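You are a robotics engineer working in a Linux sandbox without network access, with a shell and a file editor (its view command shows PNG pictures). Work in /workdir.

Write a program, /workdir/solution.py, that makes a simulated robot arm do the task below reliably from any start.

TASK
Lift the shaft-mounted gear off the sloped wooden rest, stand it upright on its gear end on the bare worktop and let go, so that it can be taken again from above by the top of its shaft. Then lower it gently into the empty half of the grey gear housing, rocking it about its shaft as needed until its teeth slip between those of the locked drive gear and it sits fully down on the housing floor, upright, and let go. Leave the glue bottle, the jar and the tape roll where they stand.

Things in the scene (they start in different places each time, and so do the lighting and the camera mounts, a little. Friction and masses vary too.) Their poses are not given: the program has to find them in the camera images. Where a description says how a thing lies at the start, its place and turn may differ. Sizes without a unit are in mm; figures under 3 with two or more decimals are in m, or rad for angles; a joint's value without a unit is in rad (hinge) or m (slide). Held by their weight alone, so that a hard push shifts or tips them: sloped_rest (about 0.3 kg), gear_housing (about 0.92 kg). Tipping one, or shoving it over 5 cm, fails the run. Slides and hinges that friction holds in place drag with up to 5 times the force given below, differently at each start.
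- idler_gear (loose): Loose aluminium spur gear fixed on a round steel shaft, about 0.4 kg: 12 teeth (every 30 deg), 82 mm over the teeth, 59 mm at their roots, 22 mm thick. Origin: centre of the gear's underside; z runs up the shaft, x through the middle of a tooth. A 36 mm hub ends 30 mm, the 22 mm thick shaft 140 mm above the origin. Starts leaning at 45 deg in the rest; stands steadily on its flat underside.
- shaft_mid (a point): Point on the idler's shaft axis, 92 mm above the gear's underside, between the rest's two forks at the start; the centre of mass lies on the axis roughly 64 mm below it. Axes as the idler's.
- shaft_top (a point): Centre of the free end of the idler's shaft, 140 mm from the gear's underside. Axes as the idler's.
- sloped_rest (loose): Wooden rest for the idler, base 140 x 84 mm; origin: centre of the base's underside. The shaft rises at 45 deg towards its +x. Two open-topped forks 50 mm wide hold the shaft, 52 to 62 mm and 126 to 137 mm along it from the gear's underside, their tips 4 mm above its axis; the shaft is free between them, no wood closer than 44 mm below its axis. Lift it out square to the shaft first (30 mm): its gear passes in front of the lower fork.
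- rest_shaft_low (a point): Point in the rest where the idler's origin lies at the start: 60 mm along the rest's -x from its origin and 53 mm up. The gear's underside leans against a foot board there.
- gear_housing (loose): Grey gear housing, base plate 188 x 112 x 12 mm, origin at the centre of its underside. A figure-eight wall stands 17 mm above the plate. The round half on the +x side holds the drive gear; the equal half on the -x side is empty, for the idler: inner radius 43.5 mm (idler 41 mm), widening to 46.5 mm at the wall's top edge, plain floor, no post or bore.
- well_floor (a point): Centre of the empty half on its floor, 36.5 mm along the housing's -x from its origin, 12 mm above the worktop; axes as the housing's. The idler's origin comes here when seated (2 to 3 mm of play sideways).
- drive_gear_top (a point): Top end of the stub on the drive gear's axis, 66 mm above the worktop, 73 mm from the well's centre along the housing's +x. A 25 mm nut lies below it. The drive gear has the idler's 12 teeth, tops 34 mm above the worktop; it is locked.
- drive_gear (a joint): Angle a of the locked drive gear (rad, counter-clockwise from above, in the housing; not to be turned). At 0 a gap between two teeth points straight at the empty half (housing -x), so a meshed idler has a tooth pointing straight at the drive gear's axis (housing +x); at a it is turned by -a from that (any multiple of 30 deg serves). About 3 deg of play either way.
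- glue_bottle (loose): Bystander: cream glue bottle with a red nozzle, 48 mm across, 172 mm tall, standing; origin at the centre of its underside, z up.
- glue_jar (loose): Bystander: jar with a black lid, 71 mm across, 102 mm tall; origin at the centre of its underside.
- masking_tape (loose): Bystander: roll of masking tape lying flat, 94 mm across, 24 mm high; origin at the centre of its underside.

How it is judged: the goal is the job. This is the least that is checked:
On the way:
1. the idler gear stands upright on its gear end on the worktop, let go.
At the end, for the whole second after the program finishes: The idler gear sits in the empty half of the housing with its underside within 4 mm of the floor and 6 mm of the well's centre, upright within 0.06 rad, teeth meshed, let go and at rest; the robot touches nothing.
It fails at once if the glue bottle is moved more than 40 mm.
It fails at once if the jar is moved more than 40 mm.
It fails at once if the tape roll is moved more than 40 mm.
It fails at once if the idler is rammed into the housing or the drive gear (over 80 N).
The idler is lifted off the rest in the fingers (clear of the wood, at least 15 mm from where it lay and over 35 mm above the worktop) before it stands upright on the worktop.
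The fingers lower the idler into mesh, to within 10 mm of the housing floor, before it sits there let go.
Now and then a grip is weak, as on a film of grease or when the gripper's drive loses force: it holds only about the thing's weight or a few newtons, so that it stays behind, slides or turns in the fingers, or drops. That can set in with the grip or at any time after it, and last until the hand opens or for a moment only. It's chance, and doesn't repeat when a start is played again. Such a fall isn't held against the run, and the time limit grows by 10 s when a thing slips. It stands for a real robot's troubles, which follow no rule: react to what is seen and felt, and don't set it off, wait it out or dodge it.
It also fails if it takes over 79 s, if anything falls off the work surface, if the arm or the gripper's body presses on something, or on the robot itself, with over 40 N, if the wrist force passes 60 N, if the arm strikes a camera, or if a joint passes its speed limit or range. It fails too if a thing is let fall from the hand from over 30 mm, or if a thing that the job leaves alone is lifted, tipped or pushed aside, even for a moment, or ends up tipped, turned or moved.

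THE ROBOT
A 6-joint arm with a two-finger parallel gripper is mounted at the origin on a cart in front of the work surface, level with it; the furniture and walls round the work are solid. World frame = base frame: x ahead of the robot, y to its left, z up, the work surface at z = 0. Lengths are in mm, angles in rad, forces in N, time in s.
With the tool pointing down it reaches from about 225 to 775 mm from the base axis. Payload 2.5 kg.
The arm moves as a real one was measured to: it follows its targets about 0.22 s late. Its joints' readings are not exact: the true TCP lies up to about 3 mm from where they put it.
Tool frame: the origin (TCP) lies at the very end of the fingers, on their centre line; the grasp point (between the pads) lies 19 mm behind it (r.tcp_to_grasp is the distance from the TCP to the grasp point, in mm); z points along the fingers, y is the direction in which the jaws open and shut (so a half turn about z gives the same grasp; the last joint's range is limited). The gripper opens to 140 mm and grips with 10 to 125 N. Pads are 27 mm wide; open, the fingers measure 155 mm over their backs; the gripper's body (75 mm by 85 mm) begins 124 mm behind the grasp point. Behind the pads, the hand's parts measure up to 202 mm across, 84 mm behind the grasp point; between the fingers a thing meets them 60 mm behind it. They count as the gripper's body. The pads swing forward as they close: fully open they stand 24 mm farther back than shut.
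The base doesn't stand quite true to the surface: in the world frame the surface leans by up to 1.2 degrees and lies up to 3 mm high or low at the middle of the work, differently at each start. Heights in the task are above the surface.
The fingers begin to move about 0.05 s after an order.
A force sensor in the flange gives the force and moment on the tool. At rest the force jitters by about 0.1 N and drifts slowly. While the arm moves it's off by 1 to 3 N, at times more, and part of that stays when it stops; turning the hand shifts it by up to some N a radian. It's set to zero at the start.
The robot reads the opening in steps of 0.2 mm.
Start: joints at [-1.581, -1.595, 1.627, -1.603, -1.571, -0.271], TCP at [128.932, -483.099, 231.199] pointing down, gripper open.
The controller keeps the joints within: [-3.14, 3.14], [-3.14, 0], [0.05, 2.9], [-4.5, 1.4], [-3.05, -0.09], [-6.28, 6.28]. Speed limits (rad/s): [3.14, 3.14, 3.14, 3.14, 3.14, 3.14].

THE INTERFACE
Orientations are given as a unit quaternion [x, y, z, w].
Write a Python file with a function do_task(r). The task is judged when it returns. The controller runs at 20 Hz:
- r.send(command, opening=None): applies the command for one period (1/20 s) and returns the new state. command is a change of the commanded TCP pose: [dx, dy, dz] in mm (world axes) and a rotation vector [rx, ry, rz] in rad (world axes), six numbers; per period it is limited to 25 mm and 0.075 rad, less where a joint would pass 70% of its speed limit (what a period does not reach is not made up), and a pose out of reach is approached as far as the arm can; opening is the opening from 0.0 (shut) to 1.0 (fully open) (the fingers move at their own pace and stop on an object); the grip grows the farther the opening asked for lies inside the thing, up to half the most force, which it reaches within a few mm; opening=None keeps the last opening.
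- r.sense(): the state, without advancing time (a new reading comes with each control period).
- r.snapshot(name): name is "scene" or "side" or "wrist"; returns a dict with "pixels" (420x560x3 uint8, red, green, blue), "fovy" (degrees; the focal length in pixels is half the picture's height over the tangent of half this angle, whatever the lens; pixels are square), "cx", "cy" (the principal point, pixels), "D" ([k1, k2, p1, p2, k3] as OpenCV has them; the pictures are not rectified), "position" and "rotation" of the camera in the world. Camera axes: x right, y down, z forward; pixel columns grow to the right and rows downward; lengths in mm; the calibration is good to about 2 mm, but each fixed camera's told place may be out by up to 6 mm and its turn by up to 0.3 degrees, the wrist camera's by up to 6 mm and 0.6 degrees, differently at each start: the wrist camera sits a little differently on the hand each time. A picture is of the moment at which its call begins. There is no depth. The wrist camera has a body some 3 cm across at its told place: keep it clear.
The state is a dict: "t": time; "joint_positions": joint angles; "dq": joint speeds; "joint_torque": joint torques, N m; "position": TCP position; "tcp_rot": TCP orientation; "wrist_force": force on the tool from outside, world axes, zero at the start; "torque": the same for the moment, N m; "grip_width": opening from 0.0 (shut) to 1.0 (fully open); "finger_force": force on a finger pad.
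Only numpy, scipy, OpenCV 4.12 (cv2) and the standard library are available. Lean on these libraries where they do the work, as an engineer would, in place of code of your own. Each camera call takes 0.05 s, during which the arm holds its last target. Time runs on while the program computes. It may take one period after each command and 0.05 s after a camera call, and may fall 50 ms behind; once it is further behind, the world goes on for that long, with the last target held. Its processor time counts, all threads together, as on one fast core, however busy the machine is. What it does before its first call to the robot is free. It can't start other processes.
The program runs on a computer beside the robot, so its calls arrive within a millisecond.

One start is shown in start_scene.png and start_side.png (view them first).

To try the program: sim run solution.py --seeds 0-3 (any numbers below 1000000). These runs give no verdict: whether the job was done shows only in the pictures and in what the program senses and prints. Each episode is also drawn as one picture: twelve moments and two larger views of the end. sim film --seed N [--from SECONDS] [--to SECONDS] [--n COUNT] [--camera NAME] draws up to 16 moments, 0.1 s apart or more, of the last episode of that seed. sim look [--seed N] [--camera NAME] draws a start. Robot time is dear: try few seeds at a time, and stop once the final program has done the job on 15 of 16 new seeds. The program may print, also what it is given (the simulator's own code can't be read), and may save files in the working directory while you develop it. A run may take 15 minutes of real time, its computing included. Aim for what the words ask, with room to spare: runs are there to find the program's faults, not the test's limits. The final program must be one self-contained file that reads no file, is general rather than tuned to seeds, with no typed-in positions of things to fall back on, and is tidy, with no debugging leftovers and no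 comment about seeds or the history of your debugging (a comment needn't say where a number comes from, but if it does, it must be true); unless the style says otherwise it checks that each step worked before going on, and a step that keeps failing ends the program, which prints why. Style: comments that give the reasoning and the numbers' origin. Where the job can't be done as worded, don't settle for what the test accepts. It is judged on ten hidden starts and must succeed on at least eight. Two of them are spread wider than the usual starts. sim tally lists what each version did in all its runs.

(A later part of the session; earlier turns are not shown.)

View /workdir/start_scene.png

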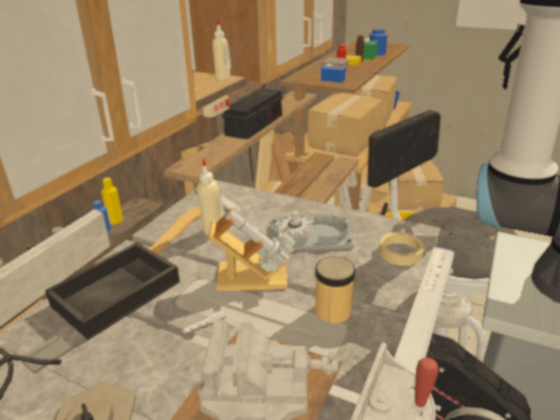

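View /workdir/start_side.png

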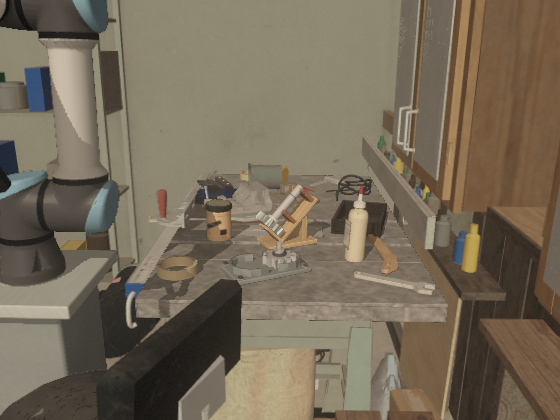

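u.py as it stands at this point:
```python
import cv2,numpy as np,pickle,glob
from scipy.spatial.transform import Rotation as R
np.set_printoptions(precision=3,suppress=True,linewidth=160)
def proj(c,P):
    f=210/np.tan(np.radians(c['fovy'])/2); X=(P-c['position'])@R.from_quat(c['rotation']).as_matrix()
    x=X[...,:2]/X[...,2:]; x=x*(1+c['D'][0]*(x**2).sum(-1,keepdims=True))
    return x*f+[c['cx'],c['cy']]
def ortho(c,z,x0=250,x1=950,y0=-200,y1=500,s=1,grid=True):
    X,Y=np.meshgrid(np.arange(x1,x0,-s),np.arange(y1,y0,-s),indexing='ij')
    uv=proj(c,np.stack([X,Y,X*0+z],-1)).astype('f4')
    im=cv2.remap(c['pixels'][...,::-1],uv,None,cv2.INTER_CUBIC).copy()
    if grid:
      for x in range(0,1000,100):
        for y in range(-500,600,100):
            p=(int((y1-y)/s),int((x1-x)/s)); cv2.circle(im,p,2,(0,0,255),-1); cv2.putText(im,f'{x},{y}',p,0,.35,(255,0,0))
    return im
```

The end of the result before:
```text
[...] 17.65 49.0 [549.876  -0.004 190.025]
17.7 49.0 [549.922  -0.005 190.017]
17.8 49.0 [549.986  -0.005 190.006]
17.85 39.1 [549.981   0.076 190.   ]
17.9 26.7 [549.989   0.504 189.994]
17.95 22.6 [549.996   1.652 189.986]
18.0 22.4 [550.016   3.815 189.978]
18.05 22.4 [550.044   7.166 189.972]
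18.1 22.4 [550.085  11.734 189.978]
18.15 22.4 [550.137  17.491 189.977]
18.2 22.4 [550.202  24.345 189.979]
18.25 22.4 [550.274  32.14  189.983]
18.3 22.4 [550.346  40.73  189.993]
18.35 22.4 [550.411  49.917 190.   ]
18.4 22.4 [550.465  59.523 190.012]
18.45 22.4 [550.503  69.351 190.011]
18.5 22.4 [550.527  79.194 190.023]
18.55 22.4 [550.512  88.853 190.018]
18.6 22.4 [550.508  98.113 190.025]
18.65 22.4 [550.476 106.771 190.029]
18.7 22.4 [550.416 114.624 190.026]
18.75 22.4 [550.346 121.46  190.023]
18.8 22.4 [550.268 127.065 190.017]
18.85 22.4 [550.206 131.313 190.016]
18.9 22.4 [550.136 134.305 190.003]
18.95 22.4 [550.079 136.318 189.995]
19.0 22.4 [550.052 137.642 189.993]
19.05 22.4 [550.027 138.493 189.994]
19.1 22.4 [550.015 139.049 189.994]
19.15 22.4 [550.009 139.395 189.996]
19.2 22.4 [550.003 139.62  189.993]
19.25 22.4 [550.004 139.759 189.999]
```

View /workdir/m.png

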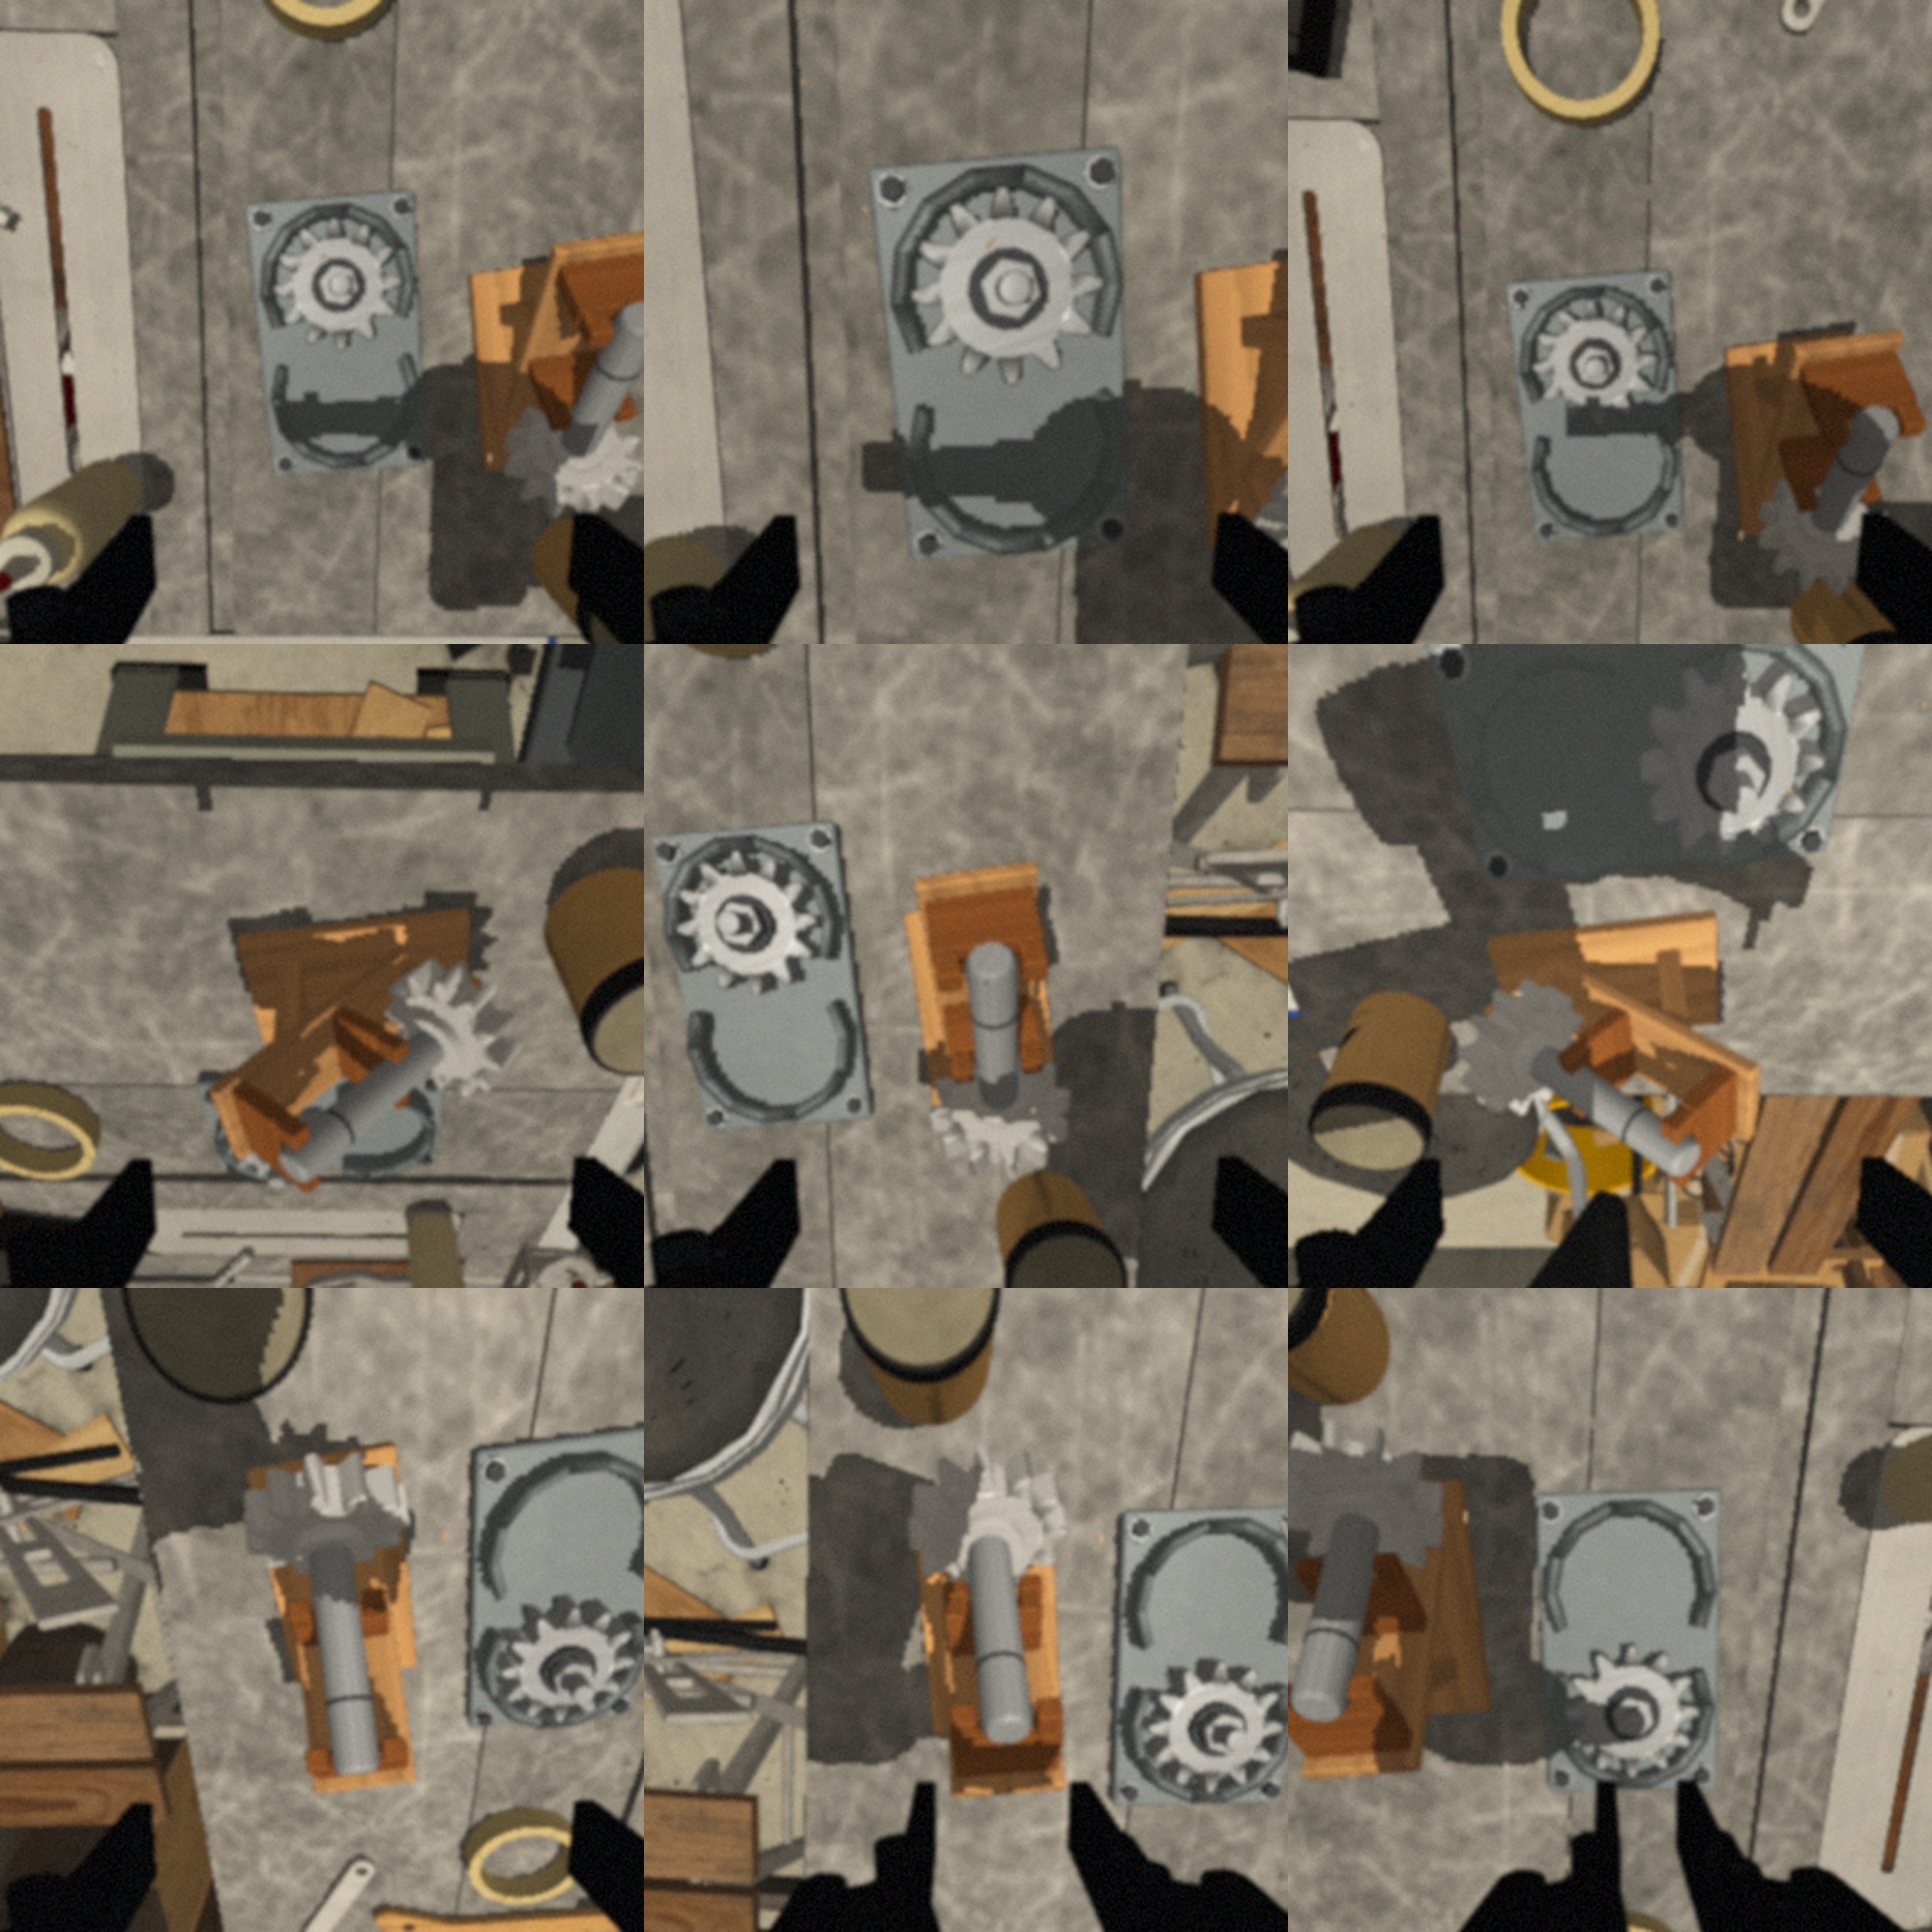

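```bash
cd /workdir; cat > t1.py <<'E'
from u import *
from scipy.optimize import least_squares
out,log=pickle.load(open('d/close.pkl','rb'))
def fk(q,p):
    d=[p[0],0,0,p[3],p[4],p[5]];a=[0,p[1],p[2],0,0,0];al=[np.pi/2,0,0,np.pi/2,-np.pi/2,0]
    T=np.diag([-1.,-1,1,1])
    for i in range(6):
        c,s,ca,sa=np.cos(q[i]),np.sin(q[i]),np.cos(al[i]),np.sin(al[i])
        T=T@np.array([[c,-s*ca,s*sa,a[i]*c],[s,c*ca,-c*sa,a[i]*s],[0,sa,ca,d[i]],[0,0,0,1]])
    return T
L=log[::7]
f=least_squares(lambda p:np.concatenate([fk(s['joint_positions'],p)[:3,3]-s['position'] for s in L]),[162.5,-425,-392,133,100,344])
print(f.x,abs(f.fun).max())
s=L[20];print(fk(s['joint_positions'],f.x)[:3,:3].T@R.from_quat(s['tcp_rot']).as_matrix())
for c in out:
    s=c['state'];Rt=R.from_quat(s['tcp_rot']);print(Rt.inv().apply(c['position']-s['position']),(Rt.inv()*R.from_quat(c['rotation'])).as_rotvec())
def feat(c):
    im=cv2.GaussianBlur(c['pixels'].astype('f4'),(0,0),1.0);l=np.log(im+3)
    return l.mean(2),l[...,0]-l[...,2],l[...,1]-(l[...,0]+l[...,2])/2
rows=[]
for i in (3,6,8):
    a,b,c=feat(out[i])
    rows.append(np.hstack([(a-3)*110,(b-.1)*500+128,c*1200+128]).clip(0,255).astype('u1'))
cv2.imwrite('m.png',np.vstack(rows))
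E
python3 t1.py; for s in 6 7 8 9 10 11 12 13 14 15 16 17; do sim look --seed $s >/dev/null; done; python3 -c "
import cv2,numpy as np
ims=[cv2.resize(cv2.imread(f'pics/look_{i}.png')[120:380,110:470],None,fx=1.3,fy=1.3) for i in range(8,20)]
cv2.imwrite('m2.png',np.vstack([np.hstack(ims[i:i+4]) for i in (0,4,8)]))"
```

View /workdir/m.png

View /workdir/m2.png

```text
[ 163.    -425.    -392.     134.     100.     343.866] 2.8421709430404007e-13
[[ 0.  1. -0.]
 [-1.  0. -0.]
 [-0.  0.  1.]]
[  79.351  -12.657 -224.807] [-0.187 -0.187  1.563]
[  79.426  -12.615 -224.871] [-0.187 -0.187  1.563]
[  79.413  -12.77  -224.908] [-0.187 -0.187  1.563]
[  79.377  -12.794 -224.69 ] [-0.187 -0.187  1.563]
[  79.35   -12.823 -224.816] [-0.187 -0.186  1.563]
[  79.453  -12.707 -224.819] [-0.187 -0.187  1.563]
[  79.384  -12.733 -224.827] [-0.186 -0.187  1.563]
[  79.42   -12.695 -224.823] [-0.187 -0.187  1.563]
[  79.509  -12.765 -224.809] [-0.187 -0.187  1.563]
[  79.416  -12.865 -224.82 ] [-0.187 -0.187  1.563]
```

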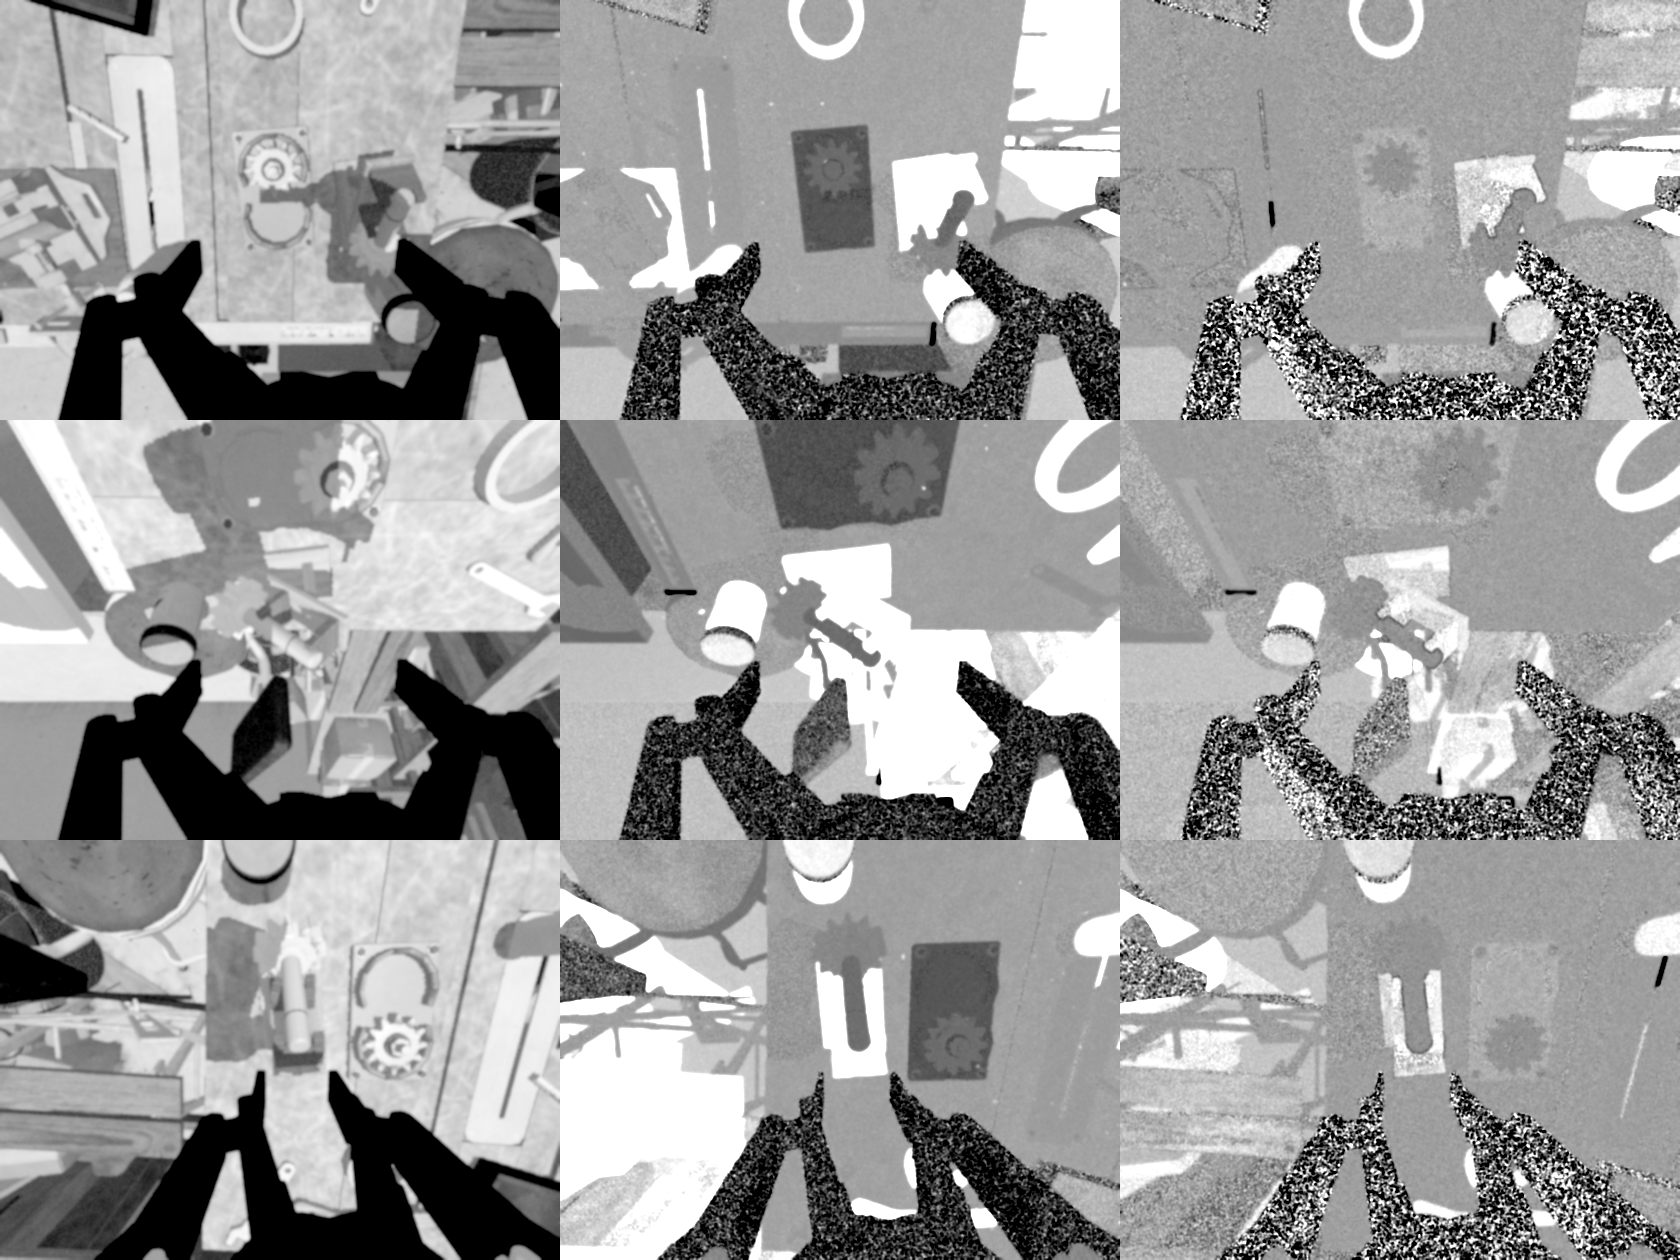

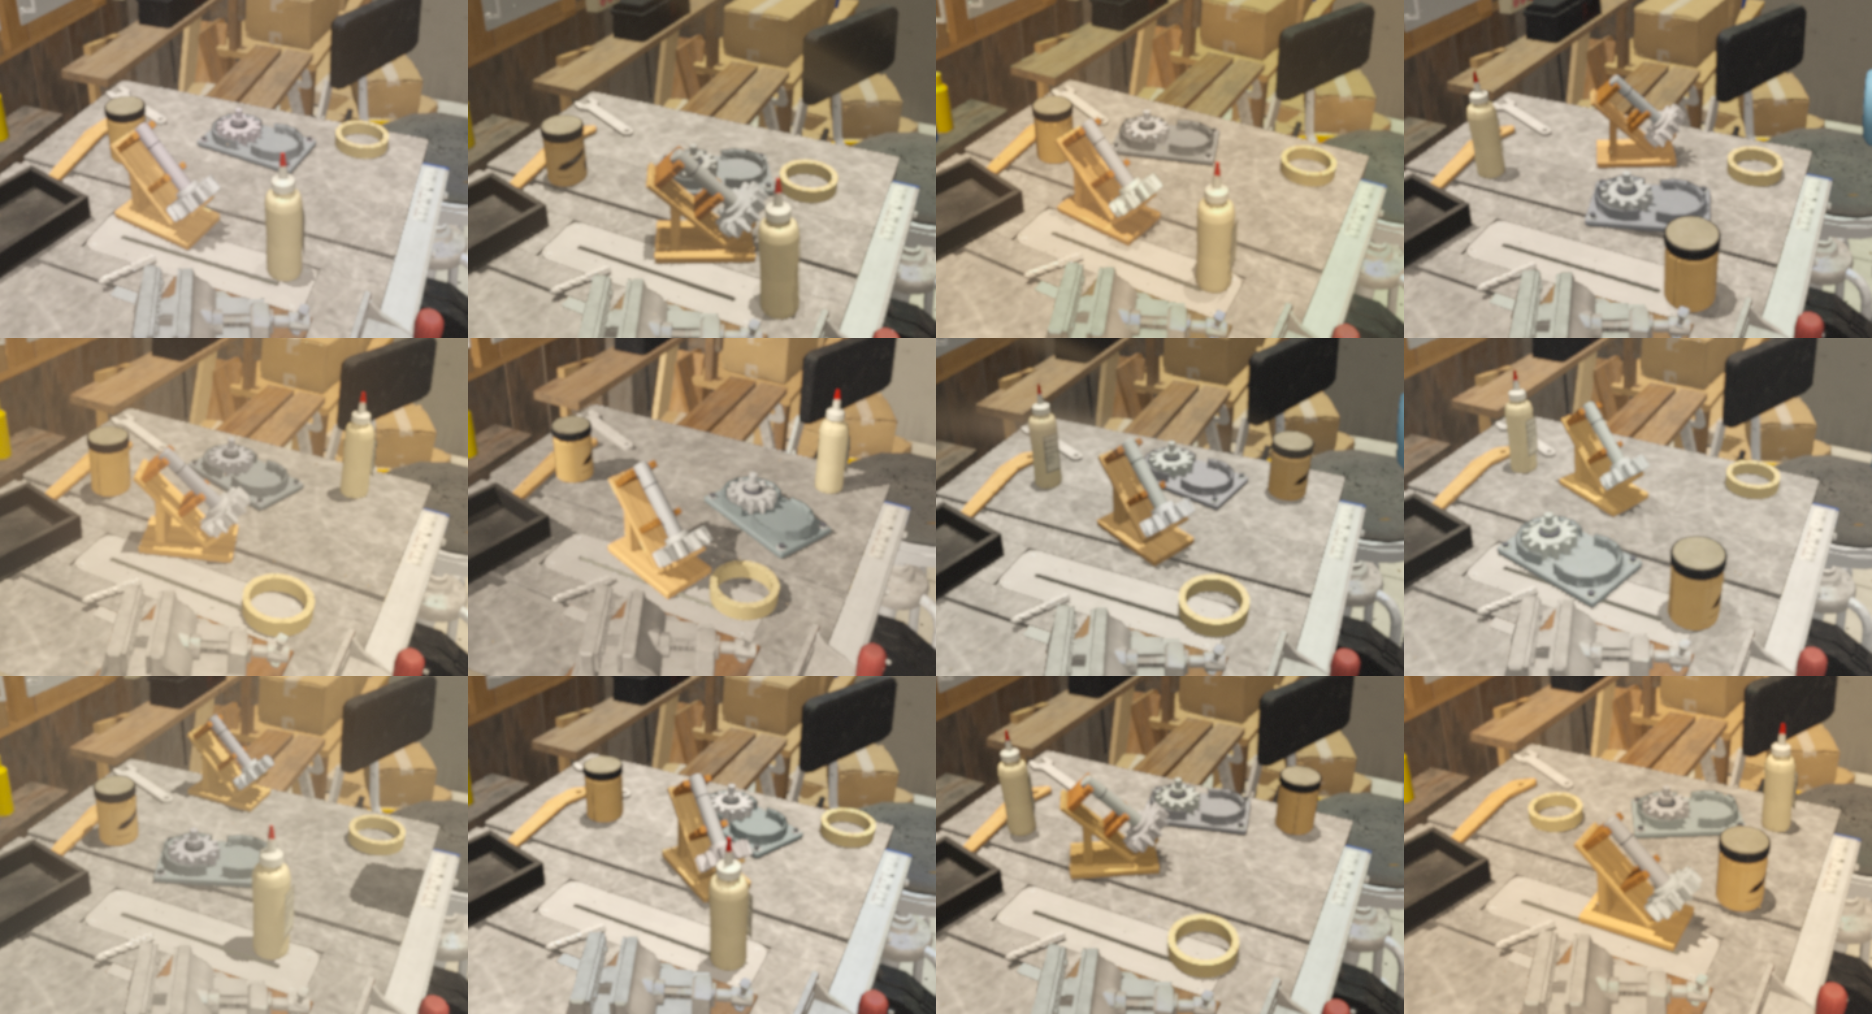

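```bash
cd /workdir; cat > probe3.py <<'E'
import numpy as np, pickle, time
from scipy.spatial.transform import Rotation as R
def do_task(r):
    s=r.sense()
    out=[];log=[]
    def snap(n):
        st=r.sense();c=r.snapshot(n); c=dict(c); c['name']=n; c['state']=st; out.append(c); return c
    snap('scene');snap('side')
    R0=R.from_quat(s['tcp_rot']); p0=np.array(s['position'])
    cur=[p0,R0]
    def go(p,Rt,T,op=None):
        n=int(T*20); a,b=cur; rv=(Rt*b.inv()).as_rotvec(); d=np.array(p)-a
        u=np.linspace(0,1,n+1); u=u*u*(3-2*u)
        for k in np.diff(u): log.append(r.send(list(d*k)+list(rv*k),op))
        for k in range(5): log.append(r.send([0]*6))
        cur[:]=[np.array(p,float),Rt]
        s=r.sense(); print(round(s['t'],2),np.array(s['position']).round(1),np.array(s['joint_positions']).round(2))
        snap('wrist')
    Rz=lambda a:R.from_rotvec([0,0,a]); Ry=lambda a:R.from_rotvec([0,a,0])
    D=R.from_matrix(np.diag([1,-1,-1]))
    go([520,-10,300],Rz(0)*D,2.0)
    go([550,290,300],Rz(-1.4)*D,1.5)
    go([610,100,300],Rz(-3.0)*D,1.7)
    pickle.dump((out,log),open('d/sv_%d.pkl'%(out[0]['position'][0]*1000),'wb'));print(int(out[0]['position'][0]*1000))
E
sim run probe3.py --seeds 2,5,8,11,12,14; cat > t2.py <<'E'
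from u import *
rows=[]
for f in sorted(glob.glob('d/sv_*')):
    out,_=pickle.load(open(f,'rb'))
    l=np.log(cv2.GaussianBlur(out[4]['pixels'].astype('f4'),(0,0),1)+3);b=l[...,0]-l[...,2]
    rows.append(np.hstack([c['pixels'][:320,40:520,::-1] for c in out[2:]]+[cv2.cvtColor(((b-np.median(b[50:250,200:360]))*400+128).clip(0,255).astype('u1'),8)[:320,40:520]]))
cv2.imwrite('m.png',np.vstack(rows))
E
python3 t2.py
```

View /workdir/m.png

```text
seed 2: ran (7.5 s)
  peaks (forces smoothed over 0.04 s; joint_speed as a share of its limit): {'wrist_N': 1.05, 'joint_speed': 0.6}
  printed:
    2.35 [518.2 -12.4 299.7] [-0.29 -1.54  1.4  -1.43 -1.57 -0.28]
    4.15 [549.8 287.5 300. ] [ 0.26 -1.28  1.09 -1.38 -1.57  1.65]
    6.15 [609.6 101.2 300. ] [-0.05 -1.29  1.1  -1.38 -1.57  2.93]
    202124
seed 5: ran (7.5 s)
  peaks (forces smoothed over 0.04 s; joint_speed as a share of its limit): {'wrist_N': 1.05, 'joint_speed': 0.6}
  printed:
    2.35 [518.2 -12.4 299.7] [-0.29 -1.54  1.4  -1.43 -1.57 -0.28]
    4.15 [549.8 287.5 300. ] [ 0.26 -1.28  1.09 -1.38 -1.57  1.65]
    6.15 [609.6 101.2 300. ] [-0.05 -1.29  1.1  -1.38 -1.57  2.94]
    215976
seed 8: ran (7.5 s)
  peaks (forces smoothed over 0.04 s; joint_speed as a share of its limit): {'wrist_N': 1.03, 'joint_speed': 0.6}
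  printed:
    2.35 [518.2 -12.4 299.7] [-0.29 -1.54  1.4  -1.43 -1.57 -0.28]
    4.15 [549.8 287.5 300. ] [ 0.26 -1.28  1.09 -1.38 -1.57  1.65]
    6.15 [609.6 101.2 300. ] [-0.05 -1.29  1.1  -1.38 -1.57  2.93]
    198138
seed 11: ran (7.5 s)
  peaks (forces smoothed over 0.04 s; joint_speed as a share of its limit): {'wrist_N': 1.05, 'joint_speed': 0.6}
  printed:
    2.35 [518.2 -12.4 299.7] [-0.29 -1.54  1.4  -1.43 -1.57 -0.28]
    4.15 [549.8 287.5 300. ] [ 0.26 -1.28  1.09 -1.38 -1.57  1.65]
    6.15 [609.6 101.2 300. ] [-0.05 -1.29  1.1  -1.38 -1.57  2.93]
    191576
seed 12: ran (7.5 s)
  peaks (forces smoothed over 0.04 s; joint_speed as a share of its limit): {'wrist_N': 1.03, 'joint_speed': 0.6}
  printed:
    2.35 [518.2 -12.4 299.7] [-0.29 -1.54  1.4  -1.43 -1.57 -0.28]
    4.15 [549.8 287.5 300. ] [ 0.26 -1.28  1.09 -1.38 -1.57  1.65]
    6.15 [609.6 101.2 300. ] [-0.05 -1.29  1.1  -1.38 -1.57  2.94]
    217444
seed 14: ran (7.5 s)
  peaks (forces smoothed over 0.04 s; joint_speed as a share of its limit): {'wrist_N': 1.05, 'joint_speed': 0.6}
  printed:
    2.35 [518.2 -12.4 299.7] [-0.29 -1.54  1.4  -1.43 -1.57 -0.28]
    4.15 [549.8 287.5 300. ] [ 0.26 -1.28  1.09 -1.38 -1.57  1.65]
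    6.15 [609.6 101.2 300. ] [-0.05 -1.29  1.1  -1.38 -1.57  2.93]
    209198
seed 2 drawn, picture: /workdir/pics/film_8_2.png
seed 5 drawn, picture: /workdir/pics/film_8_5.png
seed 8 drawn, picture: /workdir/pics/film_8_8.png
seed 11 drawn, picture: /workdir/pics/film_8_11.png
seed 12 drawn, picture: /workdir/pics/film_8_12.png
seed 14 drawn, picture: /workdir/pics/film_8_14.png
6 run
```

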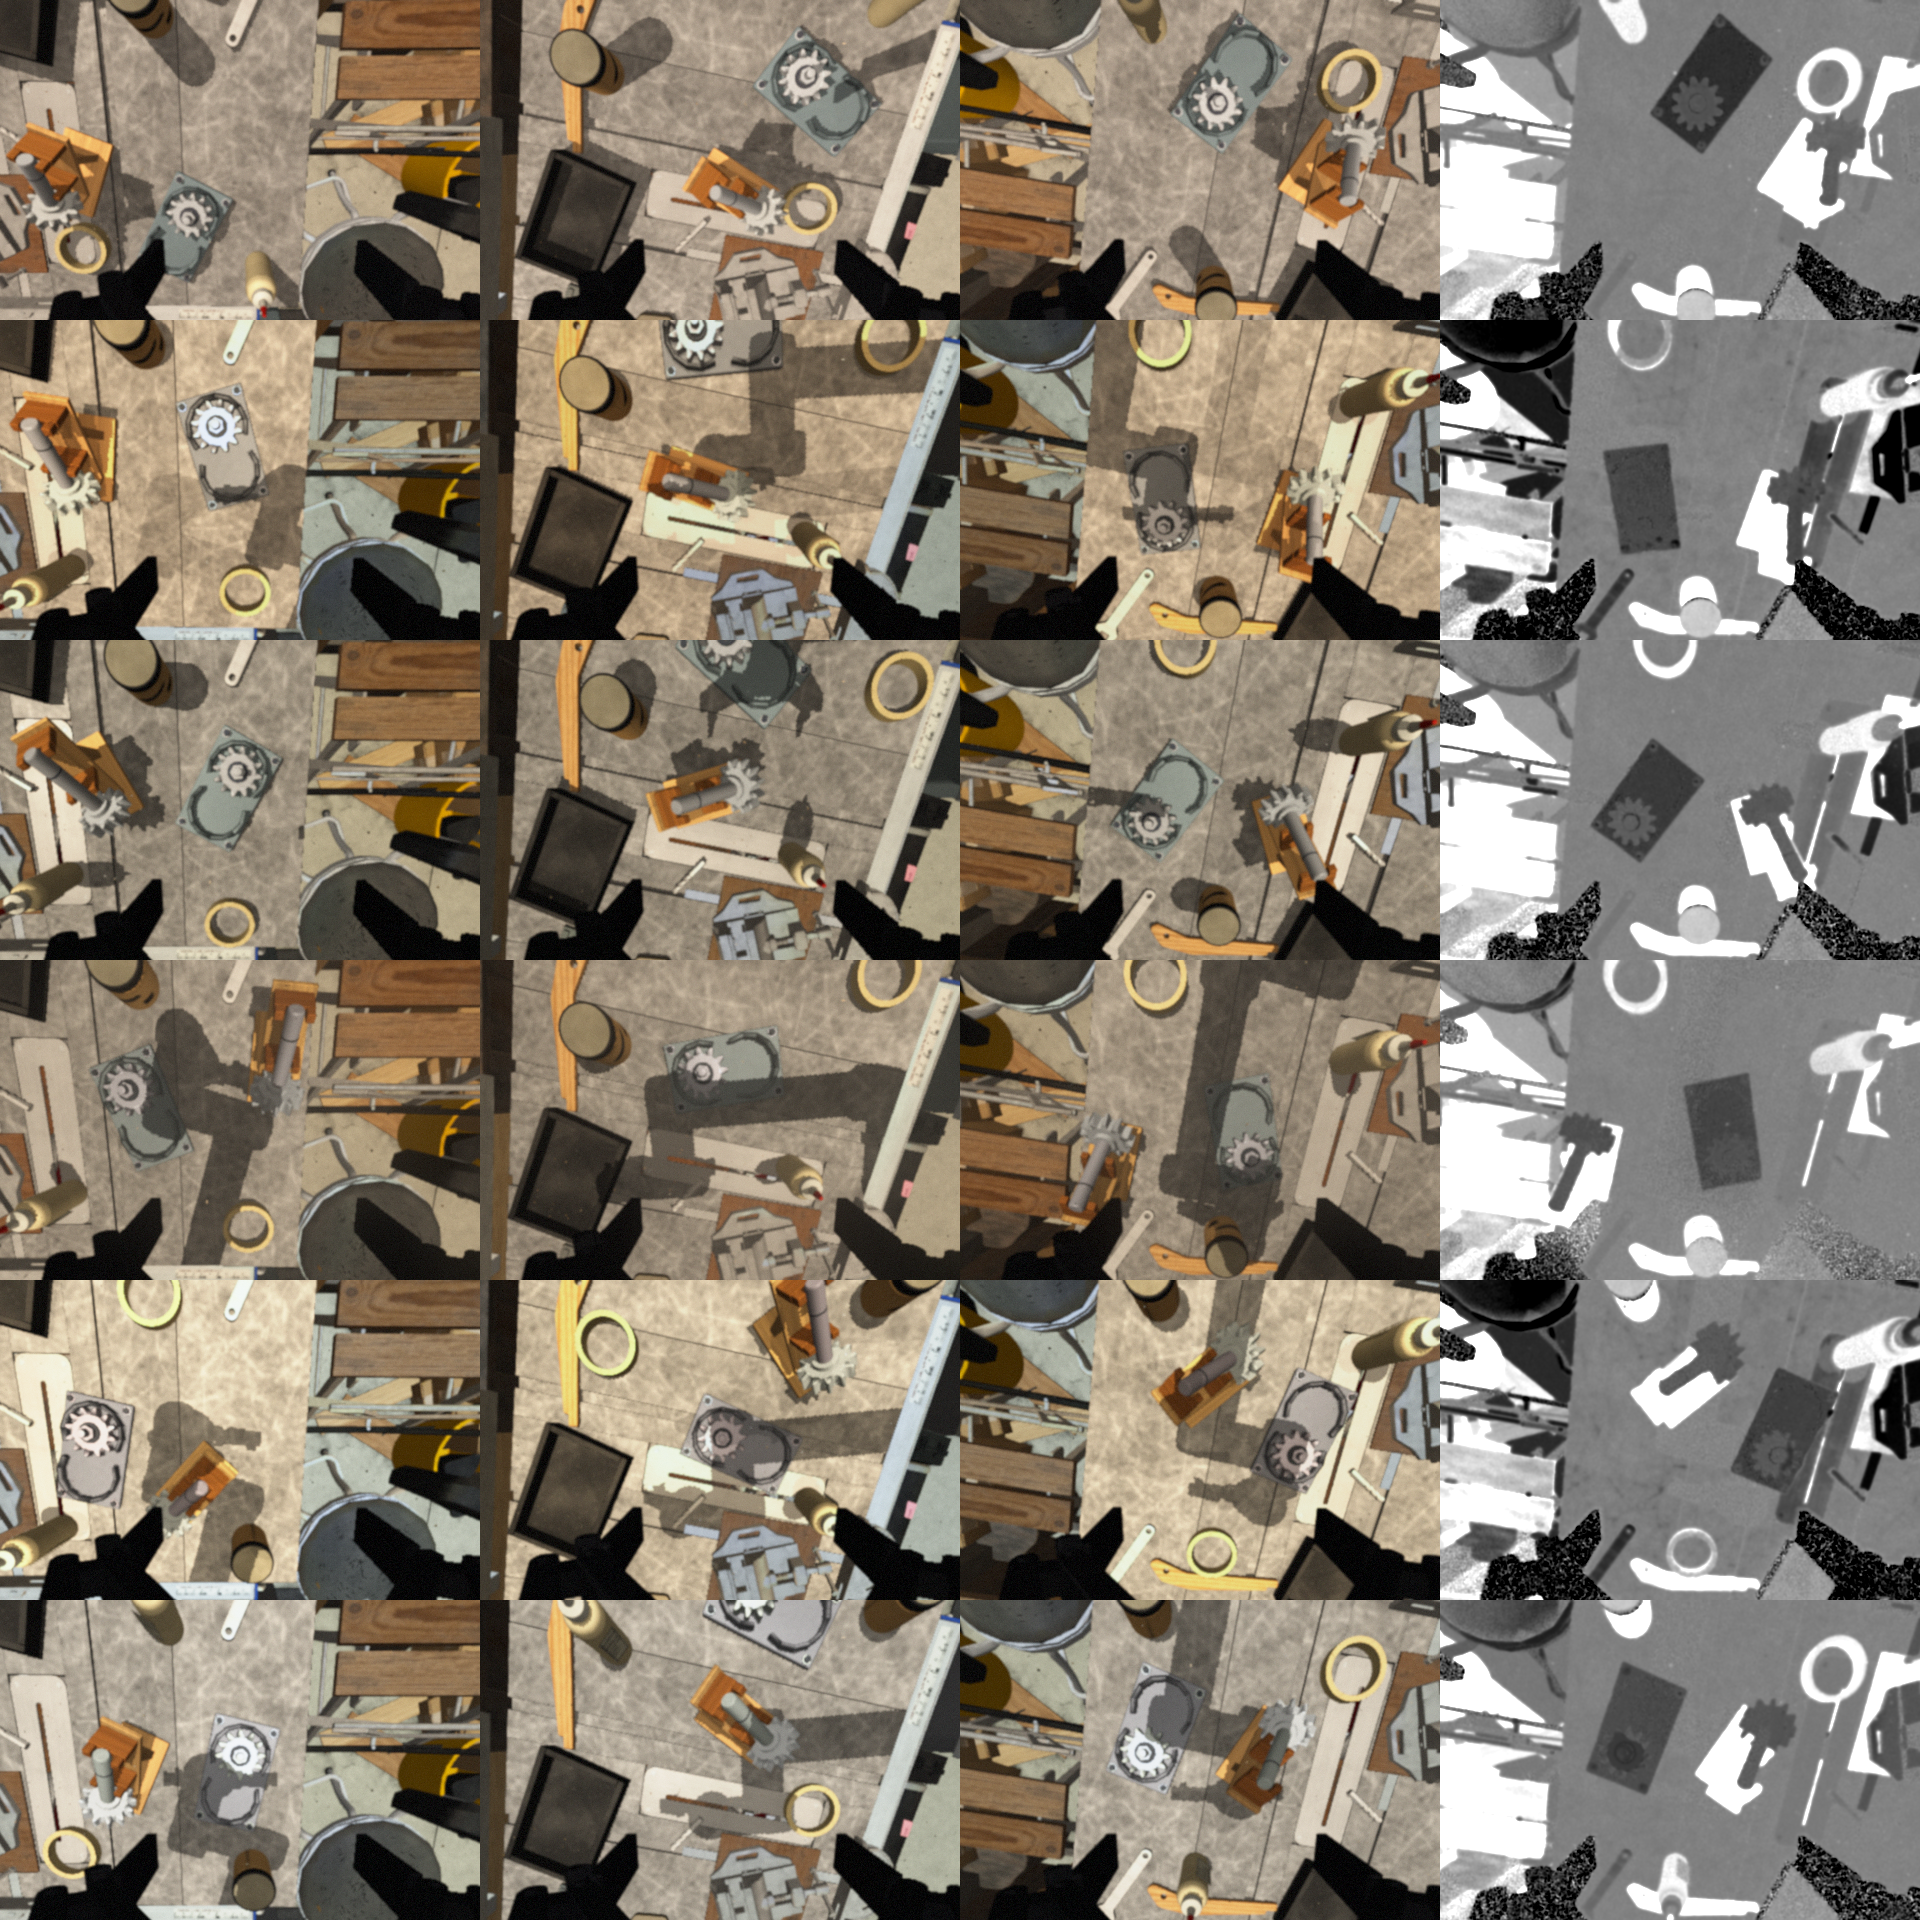

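```bash
cd /workdir; cat > t3.py <<'E'
from u import *
out,log=pickle.load(open('d/close.pkl','rb'))
def o(c,z,cx,cy,yaw,hx,hy,s=.22,chroma=False):
    X,Y=np.meshgrid(np.arange(hx,-hx,-s),np.arange(hy,-hy,-s),indexing='ij')
    P=np.stack([cx+X*np.cos(yaw)-Y*np.sin(yaw),cy+X*np.sin(yaw)+Y*np.cos(yaw),X*0+z],-1)
    src=c['pixels'][...,::-1]
    if chroma:
        l=np.log(cv2.GaussianBlur(c['pixels'].astype('f4'),(0,0),.7)+3);src=cv2.cvtColor(((l[...,0]-l[...,2])*700+128).clip(0,255).astype('u1'),8)
    im=cv2.remap(src,proj(c,P).astype('f4'),None,cv2.INTER_CUBIC).copy()
    for x in range(-100,101,10):
        for y in range(-100,101,10):
            cv2.circle(im,(int((hy-y)/s),int((hx-x)/s)),2 if x*y==0 else 1,(0,0,255),-1)
    return im
cv2.imwrite('m.png',np.hstack([o(out[2],12,501,145,.09,105,66),o(out[2],34,501,145,.09,105,66),o(out[2],34,501,145,.09,105,66,chroma=True)]))
E
python3 t3.py
```

View /workdir/m.png

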